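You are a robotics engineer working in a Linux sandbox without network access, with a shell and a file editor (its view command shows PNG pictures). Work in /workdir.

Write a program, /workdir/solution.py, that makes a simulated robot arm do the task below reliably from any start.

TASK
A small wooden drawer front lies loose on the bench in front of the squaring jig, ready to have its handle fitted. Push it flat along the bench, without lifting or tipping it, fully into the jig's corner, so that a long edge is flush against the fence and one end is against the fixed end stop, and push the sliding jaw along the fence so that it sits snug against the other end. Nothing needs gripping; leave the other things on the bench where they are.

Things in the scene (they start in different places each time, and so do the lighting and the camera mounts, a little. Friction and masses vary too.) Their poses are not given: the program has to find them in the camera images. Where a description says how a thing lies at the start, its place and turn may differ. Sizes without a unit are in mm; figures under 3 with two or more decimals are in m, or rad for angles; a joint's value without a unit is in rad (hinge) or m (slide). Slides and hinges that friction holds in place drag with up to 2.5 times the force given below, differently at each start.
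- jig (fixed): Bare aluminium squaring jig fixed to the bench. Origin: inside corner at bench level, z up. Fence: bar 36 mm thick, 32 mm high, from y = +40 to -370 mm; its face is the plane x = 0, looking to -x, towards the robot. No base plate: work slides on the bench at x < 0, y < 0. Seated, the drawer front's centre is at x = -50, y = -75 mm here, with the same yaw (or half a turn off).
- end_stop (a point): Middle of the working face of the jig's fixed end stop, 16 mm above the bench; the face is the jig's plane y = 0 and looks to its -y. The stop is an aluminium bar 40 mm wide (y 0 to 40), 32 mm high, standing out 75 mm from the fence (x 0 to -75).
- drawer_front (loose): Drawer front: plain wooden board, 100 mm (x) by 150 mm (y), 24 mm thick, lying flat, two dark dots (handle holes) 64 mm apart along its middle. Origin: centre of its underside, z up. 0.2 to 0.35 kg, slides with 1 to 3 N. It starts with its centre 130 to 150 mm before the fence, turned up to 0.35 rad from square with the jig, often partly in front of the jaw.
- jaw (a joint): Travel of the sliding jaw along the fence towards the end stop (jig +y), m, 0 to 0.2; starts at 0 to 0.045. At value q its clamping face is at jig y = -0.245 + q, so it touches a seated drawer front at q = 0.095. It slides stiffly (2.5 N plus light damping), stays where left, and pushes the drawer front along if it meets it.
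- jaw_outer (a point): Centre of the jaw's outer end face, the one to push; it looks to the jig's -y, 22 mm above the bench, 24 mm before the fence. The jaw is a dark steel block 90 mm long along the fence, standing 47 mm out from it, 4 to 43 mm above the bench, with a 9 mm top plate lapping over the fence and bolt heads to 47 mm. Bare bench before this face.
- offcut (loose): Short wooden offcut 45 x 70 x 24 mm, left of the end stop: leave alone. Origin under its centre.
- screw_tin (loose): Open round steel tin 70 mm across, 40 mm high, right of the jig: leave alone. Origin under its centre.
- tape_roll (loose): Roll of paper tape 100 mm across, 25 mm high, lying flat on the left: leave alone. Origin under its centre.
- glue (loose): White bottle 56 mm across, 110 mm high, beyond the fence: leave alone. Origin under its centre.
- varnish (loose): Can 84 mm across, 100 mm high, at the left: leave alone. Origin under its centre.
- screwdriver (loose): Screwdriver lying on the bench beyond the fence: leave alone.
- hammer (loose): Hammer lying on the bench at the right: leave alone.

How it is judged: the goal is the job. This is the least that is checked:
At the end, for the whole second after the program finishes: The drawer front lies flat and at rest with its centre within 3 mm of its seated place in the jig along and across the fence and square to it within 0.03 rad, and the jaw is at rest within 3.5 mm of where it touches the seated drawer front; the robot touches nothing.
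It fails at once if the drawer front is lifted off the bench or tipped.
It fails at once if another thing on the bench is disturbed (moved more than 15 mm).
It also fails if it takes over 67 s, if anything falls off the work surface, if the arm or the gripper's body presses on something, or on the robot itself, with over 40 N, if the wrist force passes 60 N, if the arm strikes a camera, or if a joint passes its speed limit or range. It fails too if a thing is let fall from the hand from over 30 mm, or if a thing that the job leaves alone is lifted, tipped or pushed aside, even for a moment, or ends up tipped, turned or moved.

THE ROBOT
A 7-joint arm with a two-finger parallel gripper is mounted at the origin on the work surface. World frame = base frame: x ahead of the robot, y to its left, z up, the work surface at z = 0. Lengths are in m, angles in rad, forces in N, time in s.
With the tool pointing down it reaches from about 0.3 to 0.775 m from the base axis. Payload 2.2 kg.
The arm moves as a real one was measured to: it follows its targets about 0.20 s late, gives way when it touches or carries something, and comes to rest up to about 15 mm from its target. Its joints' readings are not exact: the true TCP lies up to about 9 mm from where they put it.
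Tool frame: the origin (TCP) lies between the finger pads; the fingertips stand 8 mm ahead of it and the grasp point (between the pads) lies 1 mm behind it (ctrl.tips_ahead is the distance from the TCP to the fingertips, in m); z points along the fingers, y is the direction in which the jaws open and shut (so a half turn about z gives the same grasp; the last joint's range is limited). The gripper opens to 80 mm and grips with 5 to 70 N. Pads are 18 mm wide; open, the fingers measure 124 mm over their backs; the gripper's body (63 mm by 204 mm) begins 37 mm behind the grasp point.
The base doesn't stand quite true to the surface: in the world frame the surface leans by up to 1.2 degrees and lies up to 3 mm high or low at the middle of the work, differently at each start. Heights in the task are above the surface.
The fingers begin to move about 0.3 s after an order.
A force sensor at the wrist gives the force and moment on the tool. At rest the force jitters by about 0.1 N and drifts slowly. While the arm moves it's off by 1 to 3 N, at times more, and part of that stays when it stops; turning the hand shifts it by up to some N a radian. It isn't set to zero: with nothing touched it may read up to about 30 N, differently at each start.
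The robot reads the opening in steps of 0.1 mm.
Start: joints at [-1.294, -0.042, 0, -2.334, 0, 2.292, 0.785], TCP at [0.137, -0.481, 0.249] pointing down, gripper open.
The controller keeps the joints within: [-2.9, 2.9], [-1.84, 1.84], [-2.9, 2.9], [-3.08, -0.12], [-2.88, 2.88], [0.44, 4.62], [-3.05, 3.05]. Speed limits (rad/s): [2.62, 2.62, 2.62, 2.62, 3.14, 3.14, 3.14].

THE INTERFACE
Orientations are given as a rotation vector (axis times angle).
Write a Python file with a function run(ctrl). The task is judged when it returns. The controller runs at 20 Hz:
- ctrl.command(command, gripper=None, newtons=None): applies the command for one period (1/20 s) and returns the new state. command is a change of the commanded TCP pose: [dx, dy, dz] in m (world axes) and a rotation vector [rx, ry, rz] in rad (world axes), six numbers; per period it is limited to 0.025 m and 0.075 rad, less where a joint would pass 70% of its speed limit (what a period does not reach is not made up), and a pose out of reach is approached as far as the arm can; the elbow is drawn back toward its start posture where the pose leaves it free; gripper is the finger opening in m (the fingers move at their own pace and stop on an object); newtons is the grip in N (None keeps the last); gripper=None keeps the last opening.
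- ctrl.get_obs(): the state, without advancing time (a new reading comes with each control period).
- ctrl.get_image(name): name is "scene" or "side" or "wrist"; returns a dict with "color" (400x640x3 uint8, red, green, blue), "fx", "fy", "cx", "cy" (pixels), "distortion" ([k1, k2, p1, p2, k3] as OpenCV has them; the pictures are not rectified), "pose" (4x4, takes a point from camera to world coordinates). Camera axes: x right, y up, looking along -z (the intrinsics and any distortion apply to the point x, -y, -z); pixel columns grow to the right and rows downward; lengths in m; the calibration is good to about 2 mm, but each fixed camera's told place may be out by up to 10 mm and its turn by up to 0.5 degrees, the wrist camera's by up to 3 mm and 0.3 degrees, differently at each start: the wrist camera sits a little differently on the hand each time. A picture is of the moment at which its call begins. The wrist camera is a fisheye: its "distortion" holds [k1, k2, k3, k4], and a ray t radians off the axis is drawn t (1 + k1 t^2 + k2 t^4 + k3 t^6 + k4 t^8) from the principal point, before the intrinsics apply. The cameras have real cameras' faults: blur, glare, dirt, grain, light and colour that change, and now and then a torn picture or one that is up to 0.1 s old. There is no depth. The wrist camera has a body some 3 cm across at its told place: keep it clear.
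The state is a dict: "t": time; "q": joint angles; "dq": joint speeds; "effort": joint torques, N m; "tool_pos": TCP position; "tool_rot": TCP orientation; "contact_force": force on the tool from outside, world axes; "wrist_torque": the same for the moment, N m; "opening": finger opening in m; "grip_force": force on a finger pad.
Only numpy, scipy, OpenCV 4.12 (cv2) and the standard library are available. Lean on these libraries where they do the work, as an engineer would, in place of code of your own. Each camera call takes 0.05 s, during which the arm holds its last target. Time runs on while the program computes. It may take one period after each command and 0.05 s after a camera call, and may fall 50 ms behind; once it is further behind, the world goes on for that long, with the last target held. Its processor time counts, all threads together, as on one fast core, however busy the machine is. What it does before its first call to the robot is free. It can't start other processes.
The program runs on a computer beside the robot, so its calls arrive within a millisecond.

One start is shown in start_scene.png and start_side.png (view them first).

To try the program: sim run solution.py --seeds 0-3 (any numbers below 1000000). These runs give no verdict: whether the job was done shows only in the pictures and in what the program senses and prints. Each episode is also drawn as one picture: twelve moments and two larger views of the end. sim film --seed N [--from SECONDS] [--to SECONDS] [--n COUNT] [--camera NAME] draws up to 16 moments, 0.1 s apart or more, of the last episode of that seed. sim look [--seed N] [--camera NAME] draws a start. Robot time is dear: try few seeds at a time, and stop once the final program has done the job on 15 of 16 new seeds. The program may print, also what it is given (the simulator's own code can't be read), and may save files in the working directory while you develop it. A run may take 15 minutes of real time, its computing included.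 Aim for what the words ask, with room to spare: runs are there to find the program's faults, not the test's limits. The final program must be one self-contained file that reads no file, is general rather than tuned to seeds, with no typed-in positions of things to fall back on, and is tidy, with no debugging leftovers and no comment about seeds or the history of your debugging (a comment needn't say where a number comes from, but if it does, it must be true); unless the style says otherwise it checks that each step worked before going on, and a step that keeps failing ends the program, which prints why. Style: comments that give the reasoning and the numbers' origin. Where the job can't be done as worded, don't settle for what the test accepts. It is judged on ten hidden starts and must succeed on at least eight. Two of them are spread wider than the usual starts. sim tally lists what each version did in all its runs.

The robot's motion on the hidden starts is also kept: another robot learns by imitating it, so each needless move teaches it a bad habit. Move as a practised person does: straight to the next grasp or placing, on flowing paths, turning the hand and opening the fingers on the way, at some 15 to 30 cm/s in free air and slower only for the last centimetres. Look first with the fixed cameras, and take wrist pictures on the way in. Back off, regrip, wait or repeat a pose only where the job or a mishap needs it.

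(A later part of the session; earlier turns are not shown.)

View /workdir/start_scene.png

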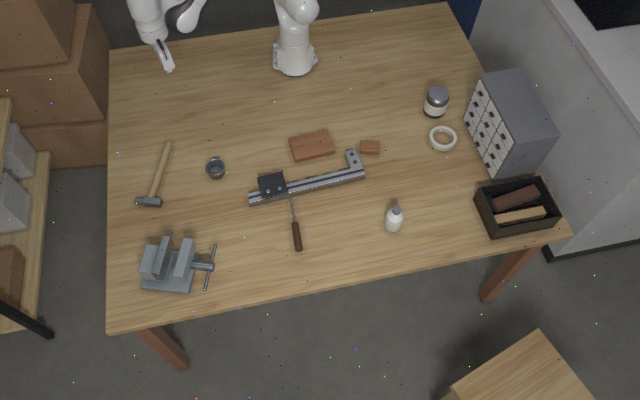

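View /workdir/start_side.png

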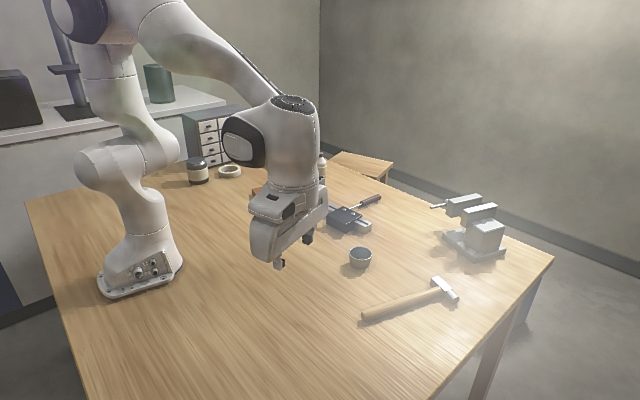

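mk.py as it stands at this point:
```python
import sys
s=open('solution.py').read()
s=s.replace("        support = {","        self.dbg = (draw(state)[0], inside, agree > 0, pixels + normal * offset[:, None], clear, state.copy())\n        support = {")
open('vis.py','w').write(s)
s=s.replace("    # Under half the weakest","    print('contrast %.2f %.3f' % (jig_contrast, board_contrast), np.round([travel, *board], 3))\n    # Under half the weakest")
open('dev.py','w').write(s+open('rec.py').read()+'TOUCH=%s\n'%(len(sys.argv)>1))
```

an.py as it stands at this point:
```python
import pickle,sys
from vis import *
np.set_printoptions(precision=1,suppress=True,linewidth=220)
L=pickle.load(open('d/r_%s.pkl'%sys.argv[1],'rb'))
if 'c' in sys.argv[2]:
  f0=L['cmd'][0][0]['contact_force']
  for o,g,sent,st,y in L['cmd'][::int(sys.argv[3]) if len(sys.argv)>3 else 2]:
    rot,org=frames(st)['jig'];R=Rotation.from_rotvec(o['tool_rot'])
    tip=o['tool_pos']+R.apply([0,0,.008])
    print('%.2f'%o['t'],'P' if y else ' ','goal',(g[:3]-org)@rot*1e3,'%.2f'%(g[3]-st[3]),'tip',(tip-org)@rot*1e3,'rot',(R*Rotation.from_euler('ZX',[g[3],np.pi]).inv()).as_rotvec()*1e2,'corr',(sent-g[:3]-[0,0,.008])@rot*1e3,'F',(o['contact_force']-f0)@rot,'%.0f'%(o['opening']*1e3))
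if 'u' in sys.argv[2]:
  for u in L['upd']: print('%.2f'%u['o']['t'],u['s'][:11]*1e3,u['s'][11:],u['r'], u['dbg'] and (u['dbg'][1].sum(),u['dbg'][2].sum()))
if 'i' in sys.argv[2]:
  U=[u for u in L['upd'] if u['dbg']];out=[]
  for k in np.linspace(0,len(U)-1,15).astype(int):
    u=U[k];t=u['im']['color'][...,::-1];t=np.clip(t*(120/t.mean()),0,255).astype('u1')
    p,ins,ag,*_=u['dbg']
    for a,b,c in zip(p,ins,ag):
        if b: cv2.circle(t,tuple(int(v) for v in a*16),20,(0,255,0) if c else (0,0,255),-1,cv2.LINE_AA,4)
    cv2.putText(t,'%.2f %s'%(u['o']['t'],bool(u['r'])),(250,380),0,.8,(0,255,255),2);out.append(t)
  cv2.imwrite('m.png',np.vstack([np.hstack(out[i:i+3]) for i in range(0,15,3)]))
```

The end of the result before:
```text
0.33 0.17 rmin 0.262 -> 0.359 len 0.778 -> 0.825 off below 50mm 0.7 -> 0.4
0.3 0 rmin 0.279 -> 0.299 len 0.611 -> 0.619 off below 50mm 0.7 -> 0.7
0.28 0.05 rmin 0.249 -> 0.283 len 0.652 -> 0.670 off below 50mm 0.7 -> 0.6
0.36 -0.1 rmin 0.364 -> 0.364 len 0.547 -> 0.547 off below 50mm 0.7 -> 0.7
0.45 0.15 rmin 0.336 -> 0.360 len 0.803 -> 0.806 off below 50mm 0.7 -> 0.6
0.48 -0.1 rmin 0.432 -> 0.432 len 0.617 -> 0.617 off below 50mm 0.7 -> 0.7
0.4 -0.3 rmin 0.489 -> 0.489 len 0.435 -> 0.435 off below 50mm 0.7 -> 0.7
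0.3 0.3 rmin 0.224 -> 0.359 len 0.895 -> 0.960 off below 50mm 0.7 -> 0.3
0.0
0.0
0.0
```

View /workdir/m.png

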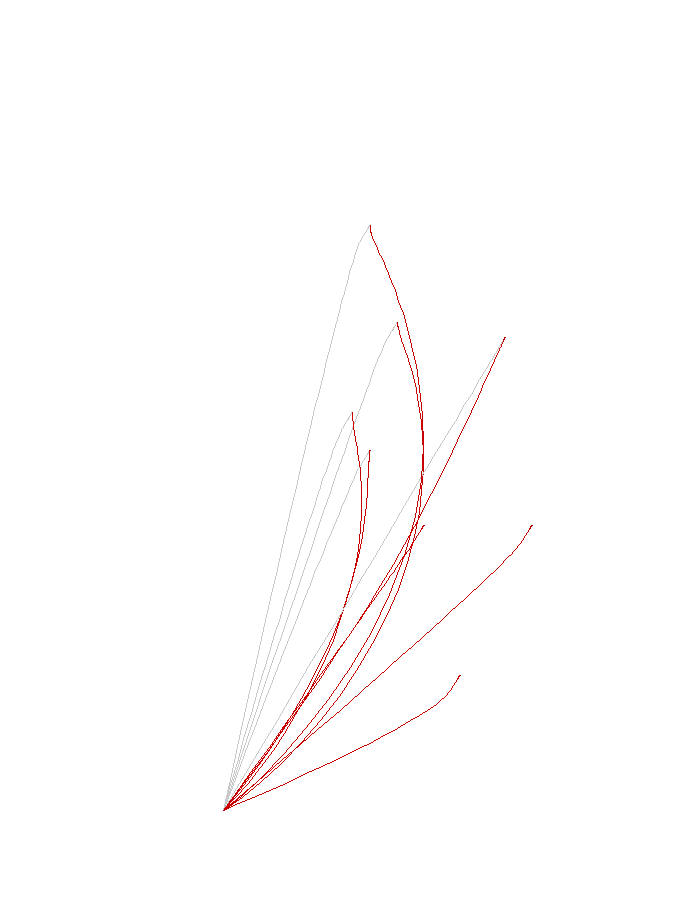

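```bash
cd /workdir && grep -n "INNER_RADIUS" solution.py && python3 mk.py && sim run dev.py --seeds 2005 | tee o.txt; k=$(grep -o 'log [0-9]*' o.txt | cut -d' ' -f2); python3 an.py $k c 4; python3 - <<E
import pickle,numpy as np
C=pickle.load(open('d/r_$k.pkl','rb'))['cmd'];q=np.array([c[0]['q'] for c in C]);p=np.array([c[0]['tool_pos'] for c in C])
print(np.hypot(p[:,0],p[:,1]).min(),q.min(0).round(2),q.max(0).round(2))
E
```

```text
379:INNER_RADIUS = 0.36   # m from the base axis: the arm's 0.3 m, inside which the elbow folds to its
424:    too_close = min(INNER_RADIUS, radius[0], radius[-1]) - radius
seed 2005: ran (14.45 s)
  peaks (forces smoothed over 0.04 s; joint_speed as a share of its limit): {'wrist_N': 15.11, 'joint_speed': 0.49}
  printed:
    contrast 0.20 0.028 [ 0.018 -0.138 -0.093 -0.14 ]
    push 4.3-7.0 [551.9, 265.4, 8.1, -63.0, -19.0, 18.5, 19.9, -145.6, -92.2, -145.8] [8, 4, 7] True to_go 0.9 z 11.9..16.0
    push 9.2-11.8 [552.5, 261.4, 3.8, -76.0, -22.7, 19.1, 21.0, -50.3, -71.4, -5.8] [8, 7, 6] True to_go -0.8 z 27.9..28.8
    Seated and clamped. As seen, the drawer front is -0.1 mm across, +0.0 mm along and -0.004 rad from its place, and the jaw -0.8 mm from snug.
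    log 142314 pictures 21 / 21
seed 2005 drawn, picture: /workdir/pics/film_53_2005.png
1 run
0.10   goal [-350.7 -787.2  241.6] -1.22 tip [-350.8 -787.4  241.6] rot [-0.1 -0.  -0.1] corr [ 1.1  1.4 -0. ] F [0. 0. 0.] 80
0.30   goal [-345.8 -782.2  240.2] -1.20 tip [-348.4 -786.1  241.2] rot [ 0.   0.  -1.3] corr [8.2 9.  1. ] F [-0.6 -0.   0.3] 80
0.50   goal [-330.6 -765.9  236.2] -1.14 tip [-335.1 -776.   237.3] rot [ 0.5  0.3 -2.2] corr [10.6 18.2  1.1] F [-1.8 -0.7 -1.6] 70
0.70   goal [-306.7 -736.1  230. ] -1.05 tip [-314.4 -752.3  231.3] rot [ 0.2  0.4 -3.5] corr [ 9.3 25.8  0.5] F [ 0.6 -1.  -0.8] 68
0.90   goal [-281.1 -699.6  223.7] -0.96 tip [-290.2 -715.3  224.9] rot [-0.   0.7 -3.7] corr [ 7.8 27.7  1.1] F [-1.4 -2.3 -0.7] 68
1.10   goal [-256.9 -660.2  217.8] -0.89 tip [-265.7 -674.9  219.6] rot [ 0.1  0.2 -3.9] corr [ 5.7 26.9  1.4] F [ 0.9  0.2 -1.6] 68
1.30   goal [-234.7 -618.6  212.4] -0.81 tip [-244.6 -635.5  214.3] rot [ 0.3 -0.1 -3.9] corr [ 4.7 27.   1.3] F [-0.6 -0.2 -1. ] 68
1.50   goal [-214.7 -575.3  207.3] -0.75 tip [-223.5 -593.2  208.9] rot [ 0.3  0.  -3.8] corr [ 3.9 27.3  1.4] F [ 0.7  0.4 -0.9] 68
1.70   goal [-197.5 -530.6  202.4] -0.69 tip [-204.1 -548.2  204.2] rot [ 0.2  0.1 -3.4] corr [ 2.  26.4  1.4] F [1.5 0.5 0.2] 68
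1.90   goal [-183.3 -484.6  197.6] -0.63 tip [-189.2 -503.4  199.7] rot [ 0.2  0.  -3.2] corr [ 0.8 25.9  1. ] F [ 0.1 -0.2  0.3] 68
2.15   goal [-174.5 -414.2  191.3] -0.57 tip [-178.4 -433.8  193.6] rot [ 0.3 -0.  -3.2] corr [-2.2 17.4 -1. ] F [ 0.8 -0.5 -1.2] 68
2.40   goal [-171.4 -355.4  183.9] -0.50 tip [-173.9 -373.3  186.4] rot [-0.3  0.1 -2.7] corr [-1.  18.5  0.4] F [-1.5 -1.  -0.7] 68
2.60   goal [-170.3 -311.9  177.6] -0.45 tip [-170.7 -329.6  180.7] rot [-0.2 -0.2 -2.4] corr [-2.3 23.7 -1.2] F [-0.4 -1.2  1.1] 68
2.85   goal [-175.3 -254.8  170.1] -0.37 tip [-174.4 -272.8  175.1] rot [-0.4 -0.4 -2.7] corr [-5.5 25.8 -8.4] F [-0.2  1.   1.4] 68
3.10   goal [-185.8 -196.6  160.4] -0.29 tip [-184.9 -215.6  163.4] rot [-0.5 -0.  -2.7] corr [ -3.9  27.1 -11.1] F [-1.4  1.   0.6] 68
3.35   goal [-200.5 -139.7  143.5] -0.21 tip [-196.4 -160.8  148.3] rot [-0.3 -0.9 -3.1] corr [  1.9  27.7 -10.1] F [1.2 0.7 2.1] 68
3.60   goal [-212.8  -98.3  107.4] -0.15 tip [-208.2 -110.   127.7] rot [-2.2 -2.2  1.3] corr [  6.9  18.6 -30. ] F [-1.8 -0.7  0.4] 68
3.80   goal [-215.8  -86.9   72.4] -0.14 tip [-210.9  -90.7   98. ] rot [-1.7 -3.1  3.9] corr [  0.1  25.5 -33. ] F [-1.1  1.3  1.9] 68
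4.05   goal [-216.5  -83.4   35.8] -0.14 tip [-217.1  -75.9   53. ] rot [ 1.6 -0.4  4.8] corr [ -0.9  15.3 -27.9] F [1.1 1.2 0.1] 68
4.30   goal [-216.7  -82.3   16.9] -0.14 tip [-218.5  -80.9   20.6] rot [ 1.3  2.2 -0.4] corr [  5.3   7.2 -12.8] F [ 0.7  0.4 -0.3] 68
4.50 P goal [-214.6  -82.2   14.3] -0.15 tip [-215.2  -85.    14.8] rot [ 0.   1.8 -1.4] corr [  7.6   1.1 -14.2] F [ 0.2 -0.5  0.1] 68
4.70 P goal [-204.4  -84.1   14. ] -0.14 tip [-210.8  -85.3   15.2] rot [-0.6  1.4 -1.9] corr [  7.2   2.6 -14.8] F [-0.4  0.1  0.1] 68
4.90 P goal [-194.3  -85.6   14. ] -0.10 tip [-201.1  -86.7   15.3] rot [-0.9  0.8 -1.2] corr [  6.3   4.  -15.9] F [-0.8  0.   1.2] 68
5.10 P goal [-184.5  -86.4   14. ] -0.06 tip [-193.   -87.    14.6] rot [-1.   0.4 -0.3] corr [  6.3   4.3 -15.8] F [-0.6 -0.1  1. ] 68
5.30 P goal [-174.4  -86.6   14. ] -0.02 tip [-183.5  -86.8   14.6] rot [-0.9  0.1 -0.3] corr [  7.6   5.3 -16.2] F [-0.3 -0.4  0.1] 68
5.50 P goal [-162.   -84.1   13.9] -0.00 tip [-171.3  -87.1   14.4] rot [-0.6  0.3 -1. ] corr [ 10.1   5.8 -16.1] F [-0.6 -0.5  0. ] 68
5.70 P goal [-148.6  -80.6   13.9] -0.00 tip [-156.5  -84.5   14.4] rot [-0.4  0.4 -1.5] corr [ 10.3   7.5 -16.2] F [-0.8  0.1 -0.5] 68
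5.90 P goal [-135.   -77.1   13.9] -0.00 tip [-142.6  -80.3   14.4] rot [-0.2  0.3 -0.9] corr [ 10.2   8.1 -16.3] F [-1.4  0.2  0. ] 68
6.10 P goal [-121.5  -73.6   13.9] -0.00 tip [-129.5  -76.3   14.4] rot [ 0.1  0.4 -0.7] corr [ 10.    8.5 -16.4] F [-0.7 -1.   0.4] 68
6.30 P goal [-110.2  -71.1   13.9] -0.00 tip [-116.8  -74.3   14.1] rot [ 0.1  0.5 -0.6] corr [  5.9   7.9 -15.2] F [-0.6 -1.1  0.6] 68
6.50 P goal [-103.8  -70.7   13.9] -0.00 tip [-110.1  -73.2   13.6] rot [-0.   0.4 -0.4] corr [  4.4   8.8 -14.8] F [-3.1 -2.4  1.9] 68
6.70 P goal [-98.6 -70.6  13.9] -0.00 tip [-109.9  -73.2   13.5] rot [-0.4  0.9 -0.5] corr [  4.2   9.9 -14.4] F [-6.4 -2.7  4.7] 68
6.90   goal [-120.8  -73.2   13.5] -0.00 tip [-111.5  -71.1   12.9] rot [ 0.1 -0.3 -0. ] corr [-6.7  9.7 -9.7] F [1.7 0.6 0.5] 68
7.15   goal [-123.3  -73.    20.3] 0.00 tip [-124.7  -67.5   10.8] rot [ 0.8 -0.3  0.2] corr [-1.9  0.6  8. ] F [-1.2  0.6 -0.9] 68
7.40   goal [-122.2  -78.    51.9] 0.00 tip [-117.1  -73.3   37.8] rot [-0.4 -0.1 -0.4] corr [ -4.4 -11.2  20.9] F [ 0.3  0.1 -1.1] 57
7.65   goal [-108.5 -117.6   83.8] 0.00 tip [-112.9  -97.7   82.1] rot [-0.7  0.6 -0.1] corr [-12.  -20.4  -1.9] F [-0.1  3.1  1.2] 32
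7.85   goal [ -93.6 -159.9   93.5] 0.00 tip [-108.5 -143.6   90.5] rot [-0.2  1.2  0.9] corr [  1.7 -21.4  -7.9] F [-0.3  0.6  0.1] 12
8.10   goal [ -72.5 -219.1   96.4] -0.00 tip [ -83.5 -203.    96.2] rot [ 0.3 -0.2  0.8] corr [ 11.8 -16.2 -14. ] F [ 0.2 -1.1 -1.2] 3
8.35   goal [ -51.3 -277.8   92. ] 0.00 tip [ -58.2 -256.5   98.4] rot [ 0.4 -1.7  0.7] corr [ 14.2 -16.8 -23.2] F [-1.2 -0.1  0.8] 3
8.60   goal [ -34.6 -325.1   75.7] 0.00 tip [ -40. -312.   84.] rot [ 0.3 -0.5  0.2] corr [ 12.5  -7.3 -30.2] F [-0.8  0.  -0.1] 3
8.85   goal [ -27.7 -344.1   48.2] 0.00 tip [ -28.2 -343.1   57.4] rot [ 0.1 -0.3  0.1] corr [  9.2   1.8 -29.9] F [ 0.6 -1.3 -0.3] 3
9.05   goal [ -26.6 -346.6   32.6] 0.00 tip [ -25.8 -345.5   35.1] rot [-0.  -0.6  0.2] corr [  6.6   3.1 -17.2] F [ 0.5 -0.1 -1.3] 3
9.30 P goal [ -26.5 -344.    27.9] 0.00 tip [ -26.3 -345.2   28.3] rot [0.1 0.  0.2] corr [  0.2  11.9 -11.8] F [-0.2  0.  -0.1] 3
9.50 P goal [ -26.5 -332.8   27.6] 0.00 tip [ -25.7 -339.3   28.3] rot [ 0.1  0.  -0.1] corr [ -1.1  12.8 -10.5] F [0.9 0.2 0.2] 3
9.70 P goal [ -26.5 -319.1   27.6] 0.00 tip [ -25.2 -328.9   28.1] rot [ 0.   0.1 -0.5] corr [ -1.8  12.7 -10.5] F [-2.8 -5.9  3.4] 3
9.90 P goal [ -26.6 -305.1   27.7] 0.00 tip [ -25.2 -324.2   28.1] rot [-0.1  0.1 -0.9] corr [ -2.2  12.7 -10.6] F [-3.  -6.1  5.2] 3
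10.10 P goal [ -26.6 -291.1   27.7] 0.00 tip [ -25.2 -311.7   28.1] rot [-0.1  0.1 -0.6] corr [ -2.5  12.7 -10.9] F [-3.2 -7.5  5.4] 3
10.30 P goal [ -26.6 -277.1   27.7] 0.00 tip [ -25.1 -296.7   28.1] rot [-0.1  0.1 -0.4] corr [ -2.5  12.7 -11.2] F [-3.5 -6.5  5.3] 3
10.50 P goal [ -26.6 -263.1   27.7] 0.00 tip [ -25.3 -282.8   28.1] rot [-0.1  0.  -0.5] corr [ -2.5  12.7 -11.4] F [ 0.8 -6.6  3.2] 3
10.70 P goal [ -26.6 -249.4   27.8] 0.00 tip [ -25.4 -269.6   28.2] rot [-0.1 -0.1 -0.6] corr [ -2.5  11.4 -11.7] F [ 2.7 -5.9  0.5] 3
10.90 P goal [ -26.6 -240.5   27.8] 0.00 tip [ -25.5 -258.2   28.3] rot [-0.1 -0.2 -0.6] corr [ -3.2   8.5 -12.2] F [ 5.1 -5.2 -2.3] 3
11.10 P goal [ -26.6 -234.9   27.8] 0.00 tip [ -25.6 -254.5   28.4] rot [-0.  -0.3 -0.6] corr [ -3.7   8.5 -12.3] F [ 3.9 -9.3 -1.8] 3
11.30 P goal [ -26.6 -229.9   27.8] 0.00 tip [ -25.6 -254.4   28.4] rot [-0.  -0.3 -0.7] corr [ -4.1   8.5 -12.3] F [  3.9 -10.9  -1.7] 3
11.50 P goal [ -26.6 -224.8   27.8] 0.00 tip [ -25.6 -254.2   28.4] rot [-0.  -0.3 -0.8] corr [ -4.5   8.5 -12.3] F [  3.9 -13.6  -1.6] 3
11.70   goal [ -25.6 -265.1   28.4] 0.00 tip [ -25.7 -256.1   28.3] rot [ 0.  -0.2  0.2] corr [ -5.5   0.  -12.1] F [ 0.5  1.5 -0.1] 3
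11.95   goal [ -25.8 -267.3   34. ] 0.00 tip [ -26.2 -270.5   28. ] rot [0.3 0.1 1.2] corr [-5.3  2.8  6. ] F [-0.2 -1.4 -1.1] 3
12.20   goal [ -29.2 -260.1   64.7] 0.00 tip [ -23.7 -267.    49.7] rot [0.5 0.8 0.9] corr [-15.7  16.7  18.6] F [-1.2 -1.9 -2. ] 3
12.45   goal [ -41.7 -232.2   95. ] 0.00 tip [ -34.8 -240.4   92.1] rot [0.8 1.2 0.4] corr [-24.7  15.5  -0.2] F [0.5 0.8 1.3] 3
12.65   goal [ -51.3 -210.4  105.1] 0.00 tip [ -56.1 -215.5  101.2] rot [ 0.7  1.5 -0.1] corr [-14.5  10.6  -7.7] F [-1.5  0.1 -1. ] 3
12.90   goal [ -59.2 -193.1  109. ] 0.00 tip [ -61.9 -198.1  104.5] rot [ 0.3  0.9 -0.5] corr [-3.6  6.  -6.4] F [-1.   0.3  0.5] 3
0.35638715112697883 [-1.29 -0.36 -0.01 -2.84 -0.43  2.29  0.69] [ 0.27  0.46  0.71 -2.33  0.29  2.99  1.85]
```

```bash
cd /workdir && awk 'length>120' solution.py; sim run solution.py --seeds 3000-3007
```

```text
seed 3000: ran (19.35 s)
  peaks (forces smoothed over 0.04 s; joint_speed as a share of its limit): {'wrist_N': 14.28, 'joint_speed': 0.43}
  printed:
    Seated and clamped. As seen, the drawer front is -0.3 mm across, +0.5 mm along and -0.001 rad from its place, and the jaw -0.2 mm from snug.
seed 3001: ran (14.25 s)
  peaks (forces smoothed over 0.04 s; joint_speed as a share of its limit): {'wrist_N': 14.63, 'joint_speed': 0.29}
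  printed:
    Seated and clamped. As seen, the drawer front is +0.3 mm across, -0.2 mm along and +0.002 rad from its place, and the jaw -0.4 mm from snug.
seed 3002: ran (18.6 s)
  peaks (forces smoothed over 0.04 s; joint_speed as a share of its limit): {'wrist_N': 15.32, 'joint_speed': 0.45}
  printed:
    Seated and clamped. As seen, the drawer front is +0.2 mm across, +0.7 mm along and +0.002 rad from its place, and the jaw +0.4 mm from snug.
seed 3003: ran (18.95 s)
  peaks (forces smoothed over 0.04 s; joint_speed as a share of its limit): {'wrist_N': 13.37, 'joint_speed': 0.44}
  printed:
    Seated and clamped. As seen, the drawer front is -0.4 mm across, +0.4 mm along and +0.002 rad from its place, and the jaw -0.2 mm from snug.
seed 3004: ran (19.2 s)
  peaks (forces smoothed over 0.04 s; joint_speed as a share of its limit): {'wrist_N': 13.91, 'joint_speed': 0.46}
  printed:
    Seated and clamped. As seen, the drawer front is -0.3 mm across, +0.3 mm along and -0.010 rad from its place, and the jaw -0.4 mm from snug.
seed 3005: ran (13.3 s)
  peaks (forces smoothed over 0.04 s; joint_speed as a share of its limit): {'wrist_N': 15.44, 'joint_speed': 0.4}
  printed:
    Seated and clamped. As seen, the drawer front is -0.2 mm across, +0.2 mm along and -0.004 rad from its place, and the jaw -0.4 mm from snug.
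seed 3006: ran (18.5 s)
  peaks (forces smoothed over 0.04 s; joint_speed as a share of its limit): {'wrist_N': 14.63, 'joint_speed': 0.45}
  printed:
    Seated and clamped. As seen, the drawer front is -0.1 mm across, +0.1 mm along and -0.003 rad from its place, and the jaw -0.6 mm from snug.
seed 3007: ran (19.55 s)
  peaks (forces smoothed over 0.04 s; joint_speed as a share of its limit): {'wrist_N': 13.79, 'joint_speed': 0.44}
  printed:
    Seated and clamped. As seen, the drawer front is -0.7 mm across, +1.0 mm along and -0.001 rad from its place, and the jaw +0.7 mm from snug.
seed 3000 drawn, picture: /workdir/pics/film_61_3000.png
seed 3001 drawn, picture: /workdir/pics/film_61_3001.png
seed 3002 drawn, picture: /workdir/pics/film_61_3002.png
seed 3003 drawn, picture: /workdir/pics/film_61_3003.png
seed 3004 drawn, picture: /workdir/pics/film_61_3004.png
seed 3005 drawn, picture: /workdir/pics/film_61_3005.png
seed 3006 drawn, picture: /workdir/pics/film_61_3006.png
seed 3007 drawn, picture: /workdir/pics/film_61_3007.png
8 run
```

```bash
cd /workdir && sim run solution.py --seeds 3008-3015; sim tally | tail -5; python3 - <<'E'
import cv2,glob,numpy as np
T=[]
for s in range(3000,3016):
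    t=cv2.resize(cv2.imread(sorted(glob.glob('pics/film_*_%d.png'%s))[-1])[675:,:600],(480,360),interpolation=cv2.INTER_AREA)[:270]
    cv2.putText(t,str(s),(400,260),0,.7,(0,0,255),2);T.append(t)
cv2.imwrite('m.png',np.vstack([np.hstack(T[i:i+4]) for i in range(0,16,4)]))
E
```

View /workdir/m.png

```text
seed 3008: ran (19.3 s)
  peaks (forces smoothed over 0.04 s; joint_speed as a share of its limit): {'wrist_N': 13.54, 'joint_speed': 0.43}
  printed:
    Seated and clamped. As seen, the drawer front is -0.2 mm across, +0.9 mm along and -0.005 rad from its place, and the jaw +0.0 mm from snug.
seed 3009: ran (18.8 s)
  peaks (forces smoothed over 0.04 s; joint_speed as a share of its limit): {'wrist_N': 13.96, 'joint_speed': 0.43}
  printed:
    Seated and clamped. As seen, the drawer front is +0.3 mm across, -0.0 mm along and -0.006 rad from its place, and the jaw -0.4 mm from snug.
seed 3010: ran (19.7 s)
  peaks (forces smoothed over 0.04 s; joint_speed as a share of its limit): {'wrist_N': 14.51, 'joint_speed': 0.44}
  printed:
    Seated and clamped. As seen, the drawer front is -0.1 mm across, +0.1 mm along and -0.001 rad from its place, and the jaw -0.7 mm from snug.
seed 3011: ran (19.45 s)
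  peaks (forces smoothed over 0.04 s; joint_speed as a share of its limit): {'wrist_N': 13.61, 'joint_speed': 0.45}
  printed:
    Seated and clamped. As seen, the drawer front is -0.2 mm across, +0.4 mm along and +0.002 rad from its place, and the jaw +0.2 mm from snug.
seed 3012: ran (19.35 s)
  peaks (forces smoothed over 0.04 s; joint_speed as a share of its limit): {'wrist_N': 13.92, 'joint_speed': 0.43}
  printed:
    Seated and clamped. As seen, the drawer front is -0.2 mm across, +0.5 mm along and -0.009 rad from its place, and the jaw -0.3 mm from snug.
seed 3013: ran (18.65 s)
  peaks (forces smoothed over 0.04 s; joint_speed as a share of its limit): {'wrist_N': 13.25, 'joint_speed': 0.43}
  printed:
    Seated and clamped. As seen, the drawer front is -0.5 mm across, +0.5 mm along and -0.002 rad from its place, and the jaw -0.3 mm from snug.
seed 3014: ran (18.7 s)
  peaks (forces smoothed over 0.04 s; joint_speed as a share of its limit): {'wrist_N': 14.67, 'joint_speed': 0.43}
  printed:
    Seated and clamped. As seen, the drawer front is -0.2 mm across, -0.1 mm along and -0.003 rad from its place, and the jaw -0.8 mm from snug.
seed 3015: ran (19.35 s)
  peaks (forces smoothed over 0.04 s; joint_speed as a share of its limit): {'wrist_N': 14.59, 'joint_speed': 0.42}
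  printed:
    Seated and clamped. As seen, the drawer front is -0.5 mm across, +0.4 mm along and +0.000 rad from its place, and the jaw -0.1 mm from snug.
seed 3008 drawn, picture: /workdir/pics/film_69_3008.png
seed 3009 drawn, picture: /workdir/pics/film_69_3009.png
seed 3010 drawn, picture: /workdir/pics/film_69_3010.png
seed 3011 drawn, picture: /workdir/pics/film_69_3011.png
seed 3012 drawn, picture: /workdir/pics/film_69_3012.png
seed 3013 drawn, picture: /workdir/pics/film_69_3013.png
seed 3014 drawn, picture: /workdir/pics/film_69_3014.png
seed 3015 drawn, picture: /workdir/pics/film_69_3015.png
8 run
version 14, dev.py: 1 runs, on seeds 1003; peak wrist force 20 N, highest fall 0 mm, largest shift of a thing to be left alone 0 mm
version 15, dev.py: 2 runs, on seeds 1003,2005; peak wrist force 14 N, highest fall 0 mm, largest shift of a thing to be left alone 0 mm
version 16, solution.py: 8 runs, on seeds 2000-2007; peak wrist force 16 N, highest fall 0 mm, largest shift of a thing to be left alone 0 mm
version 17, dev.py: 1 runs, on seeds 2005; peak wrist force 15 N, highest fall 0 mm, largest shift of a thing to be left alone 0 mm
version 18, solution.py as it stands: 16 runs, on seeds 3000-3015; peak wrist force 15 N, highest fall 0 mm, largest shift of a thing to be left alone 0 mm
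```

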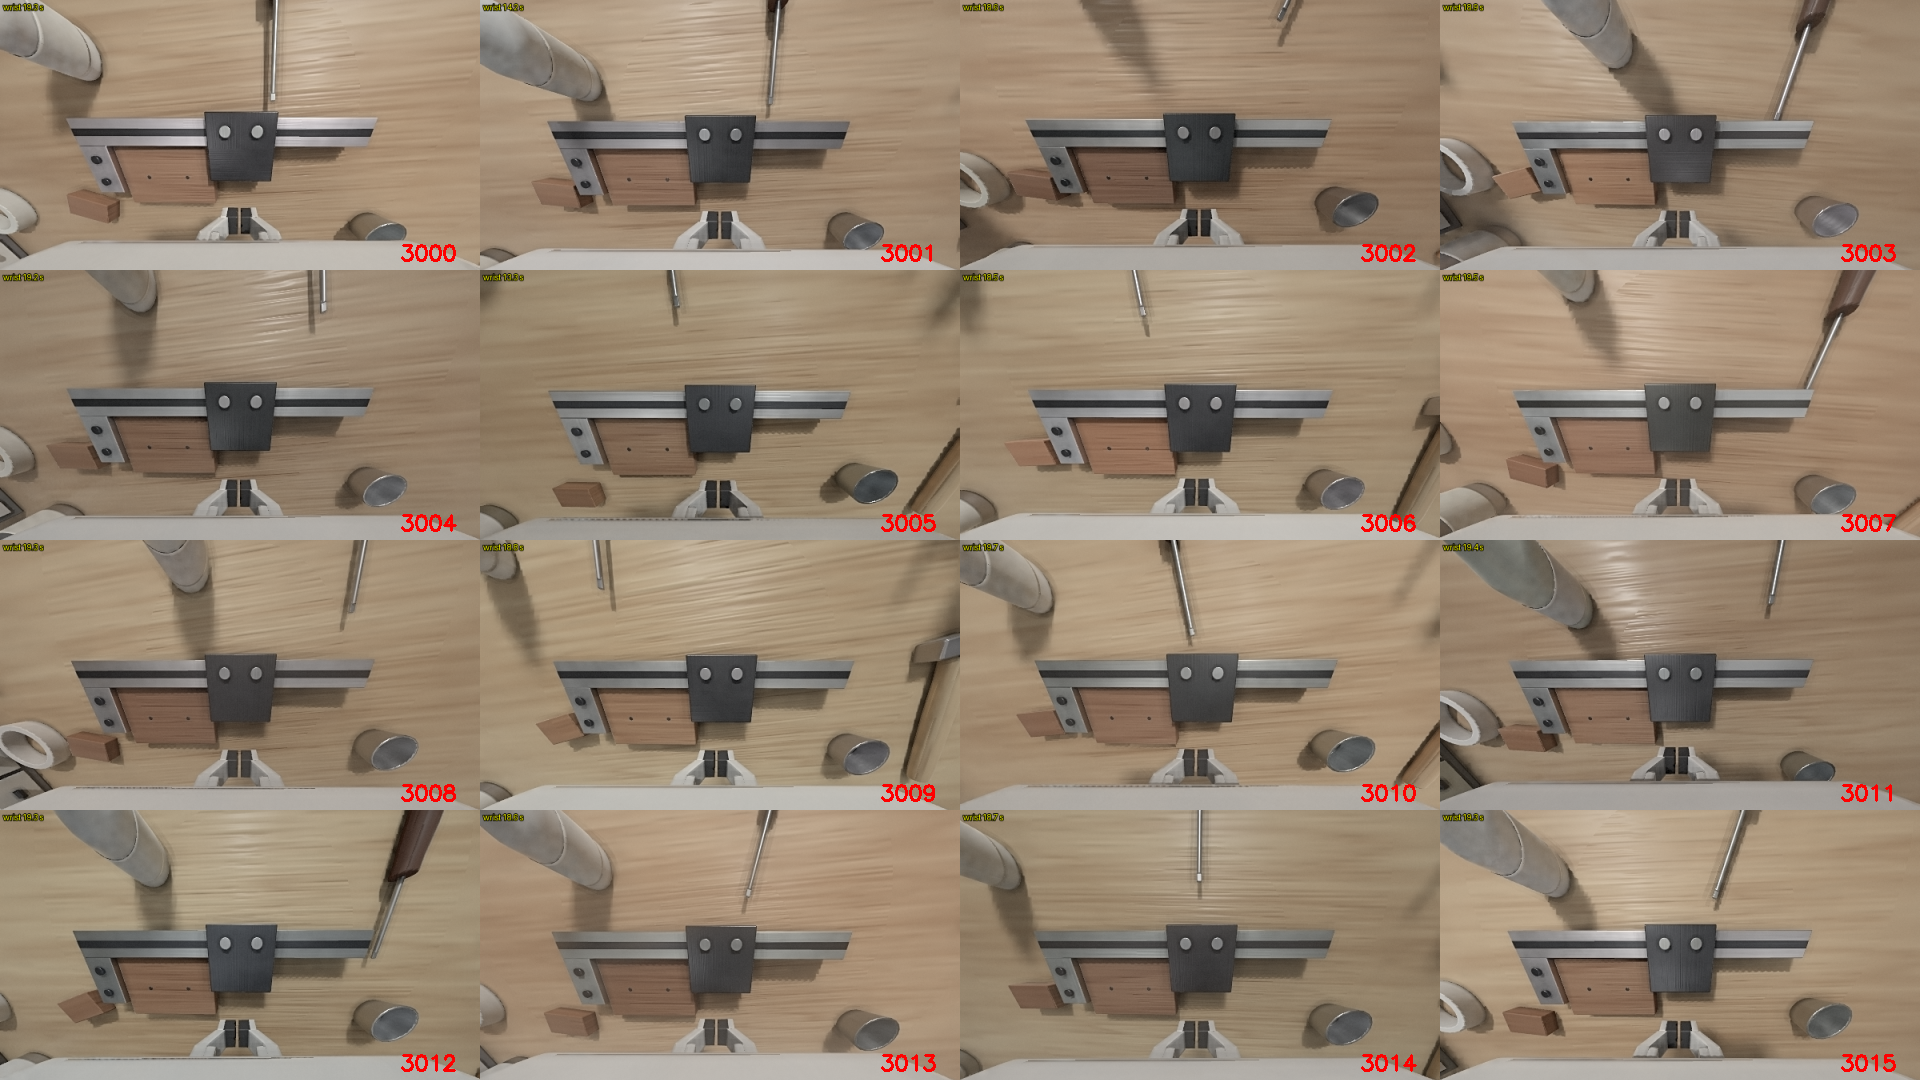

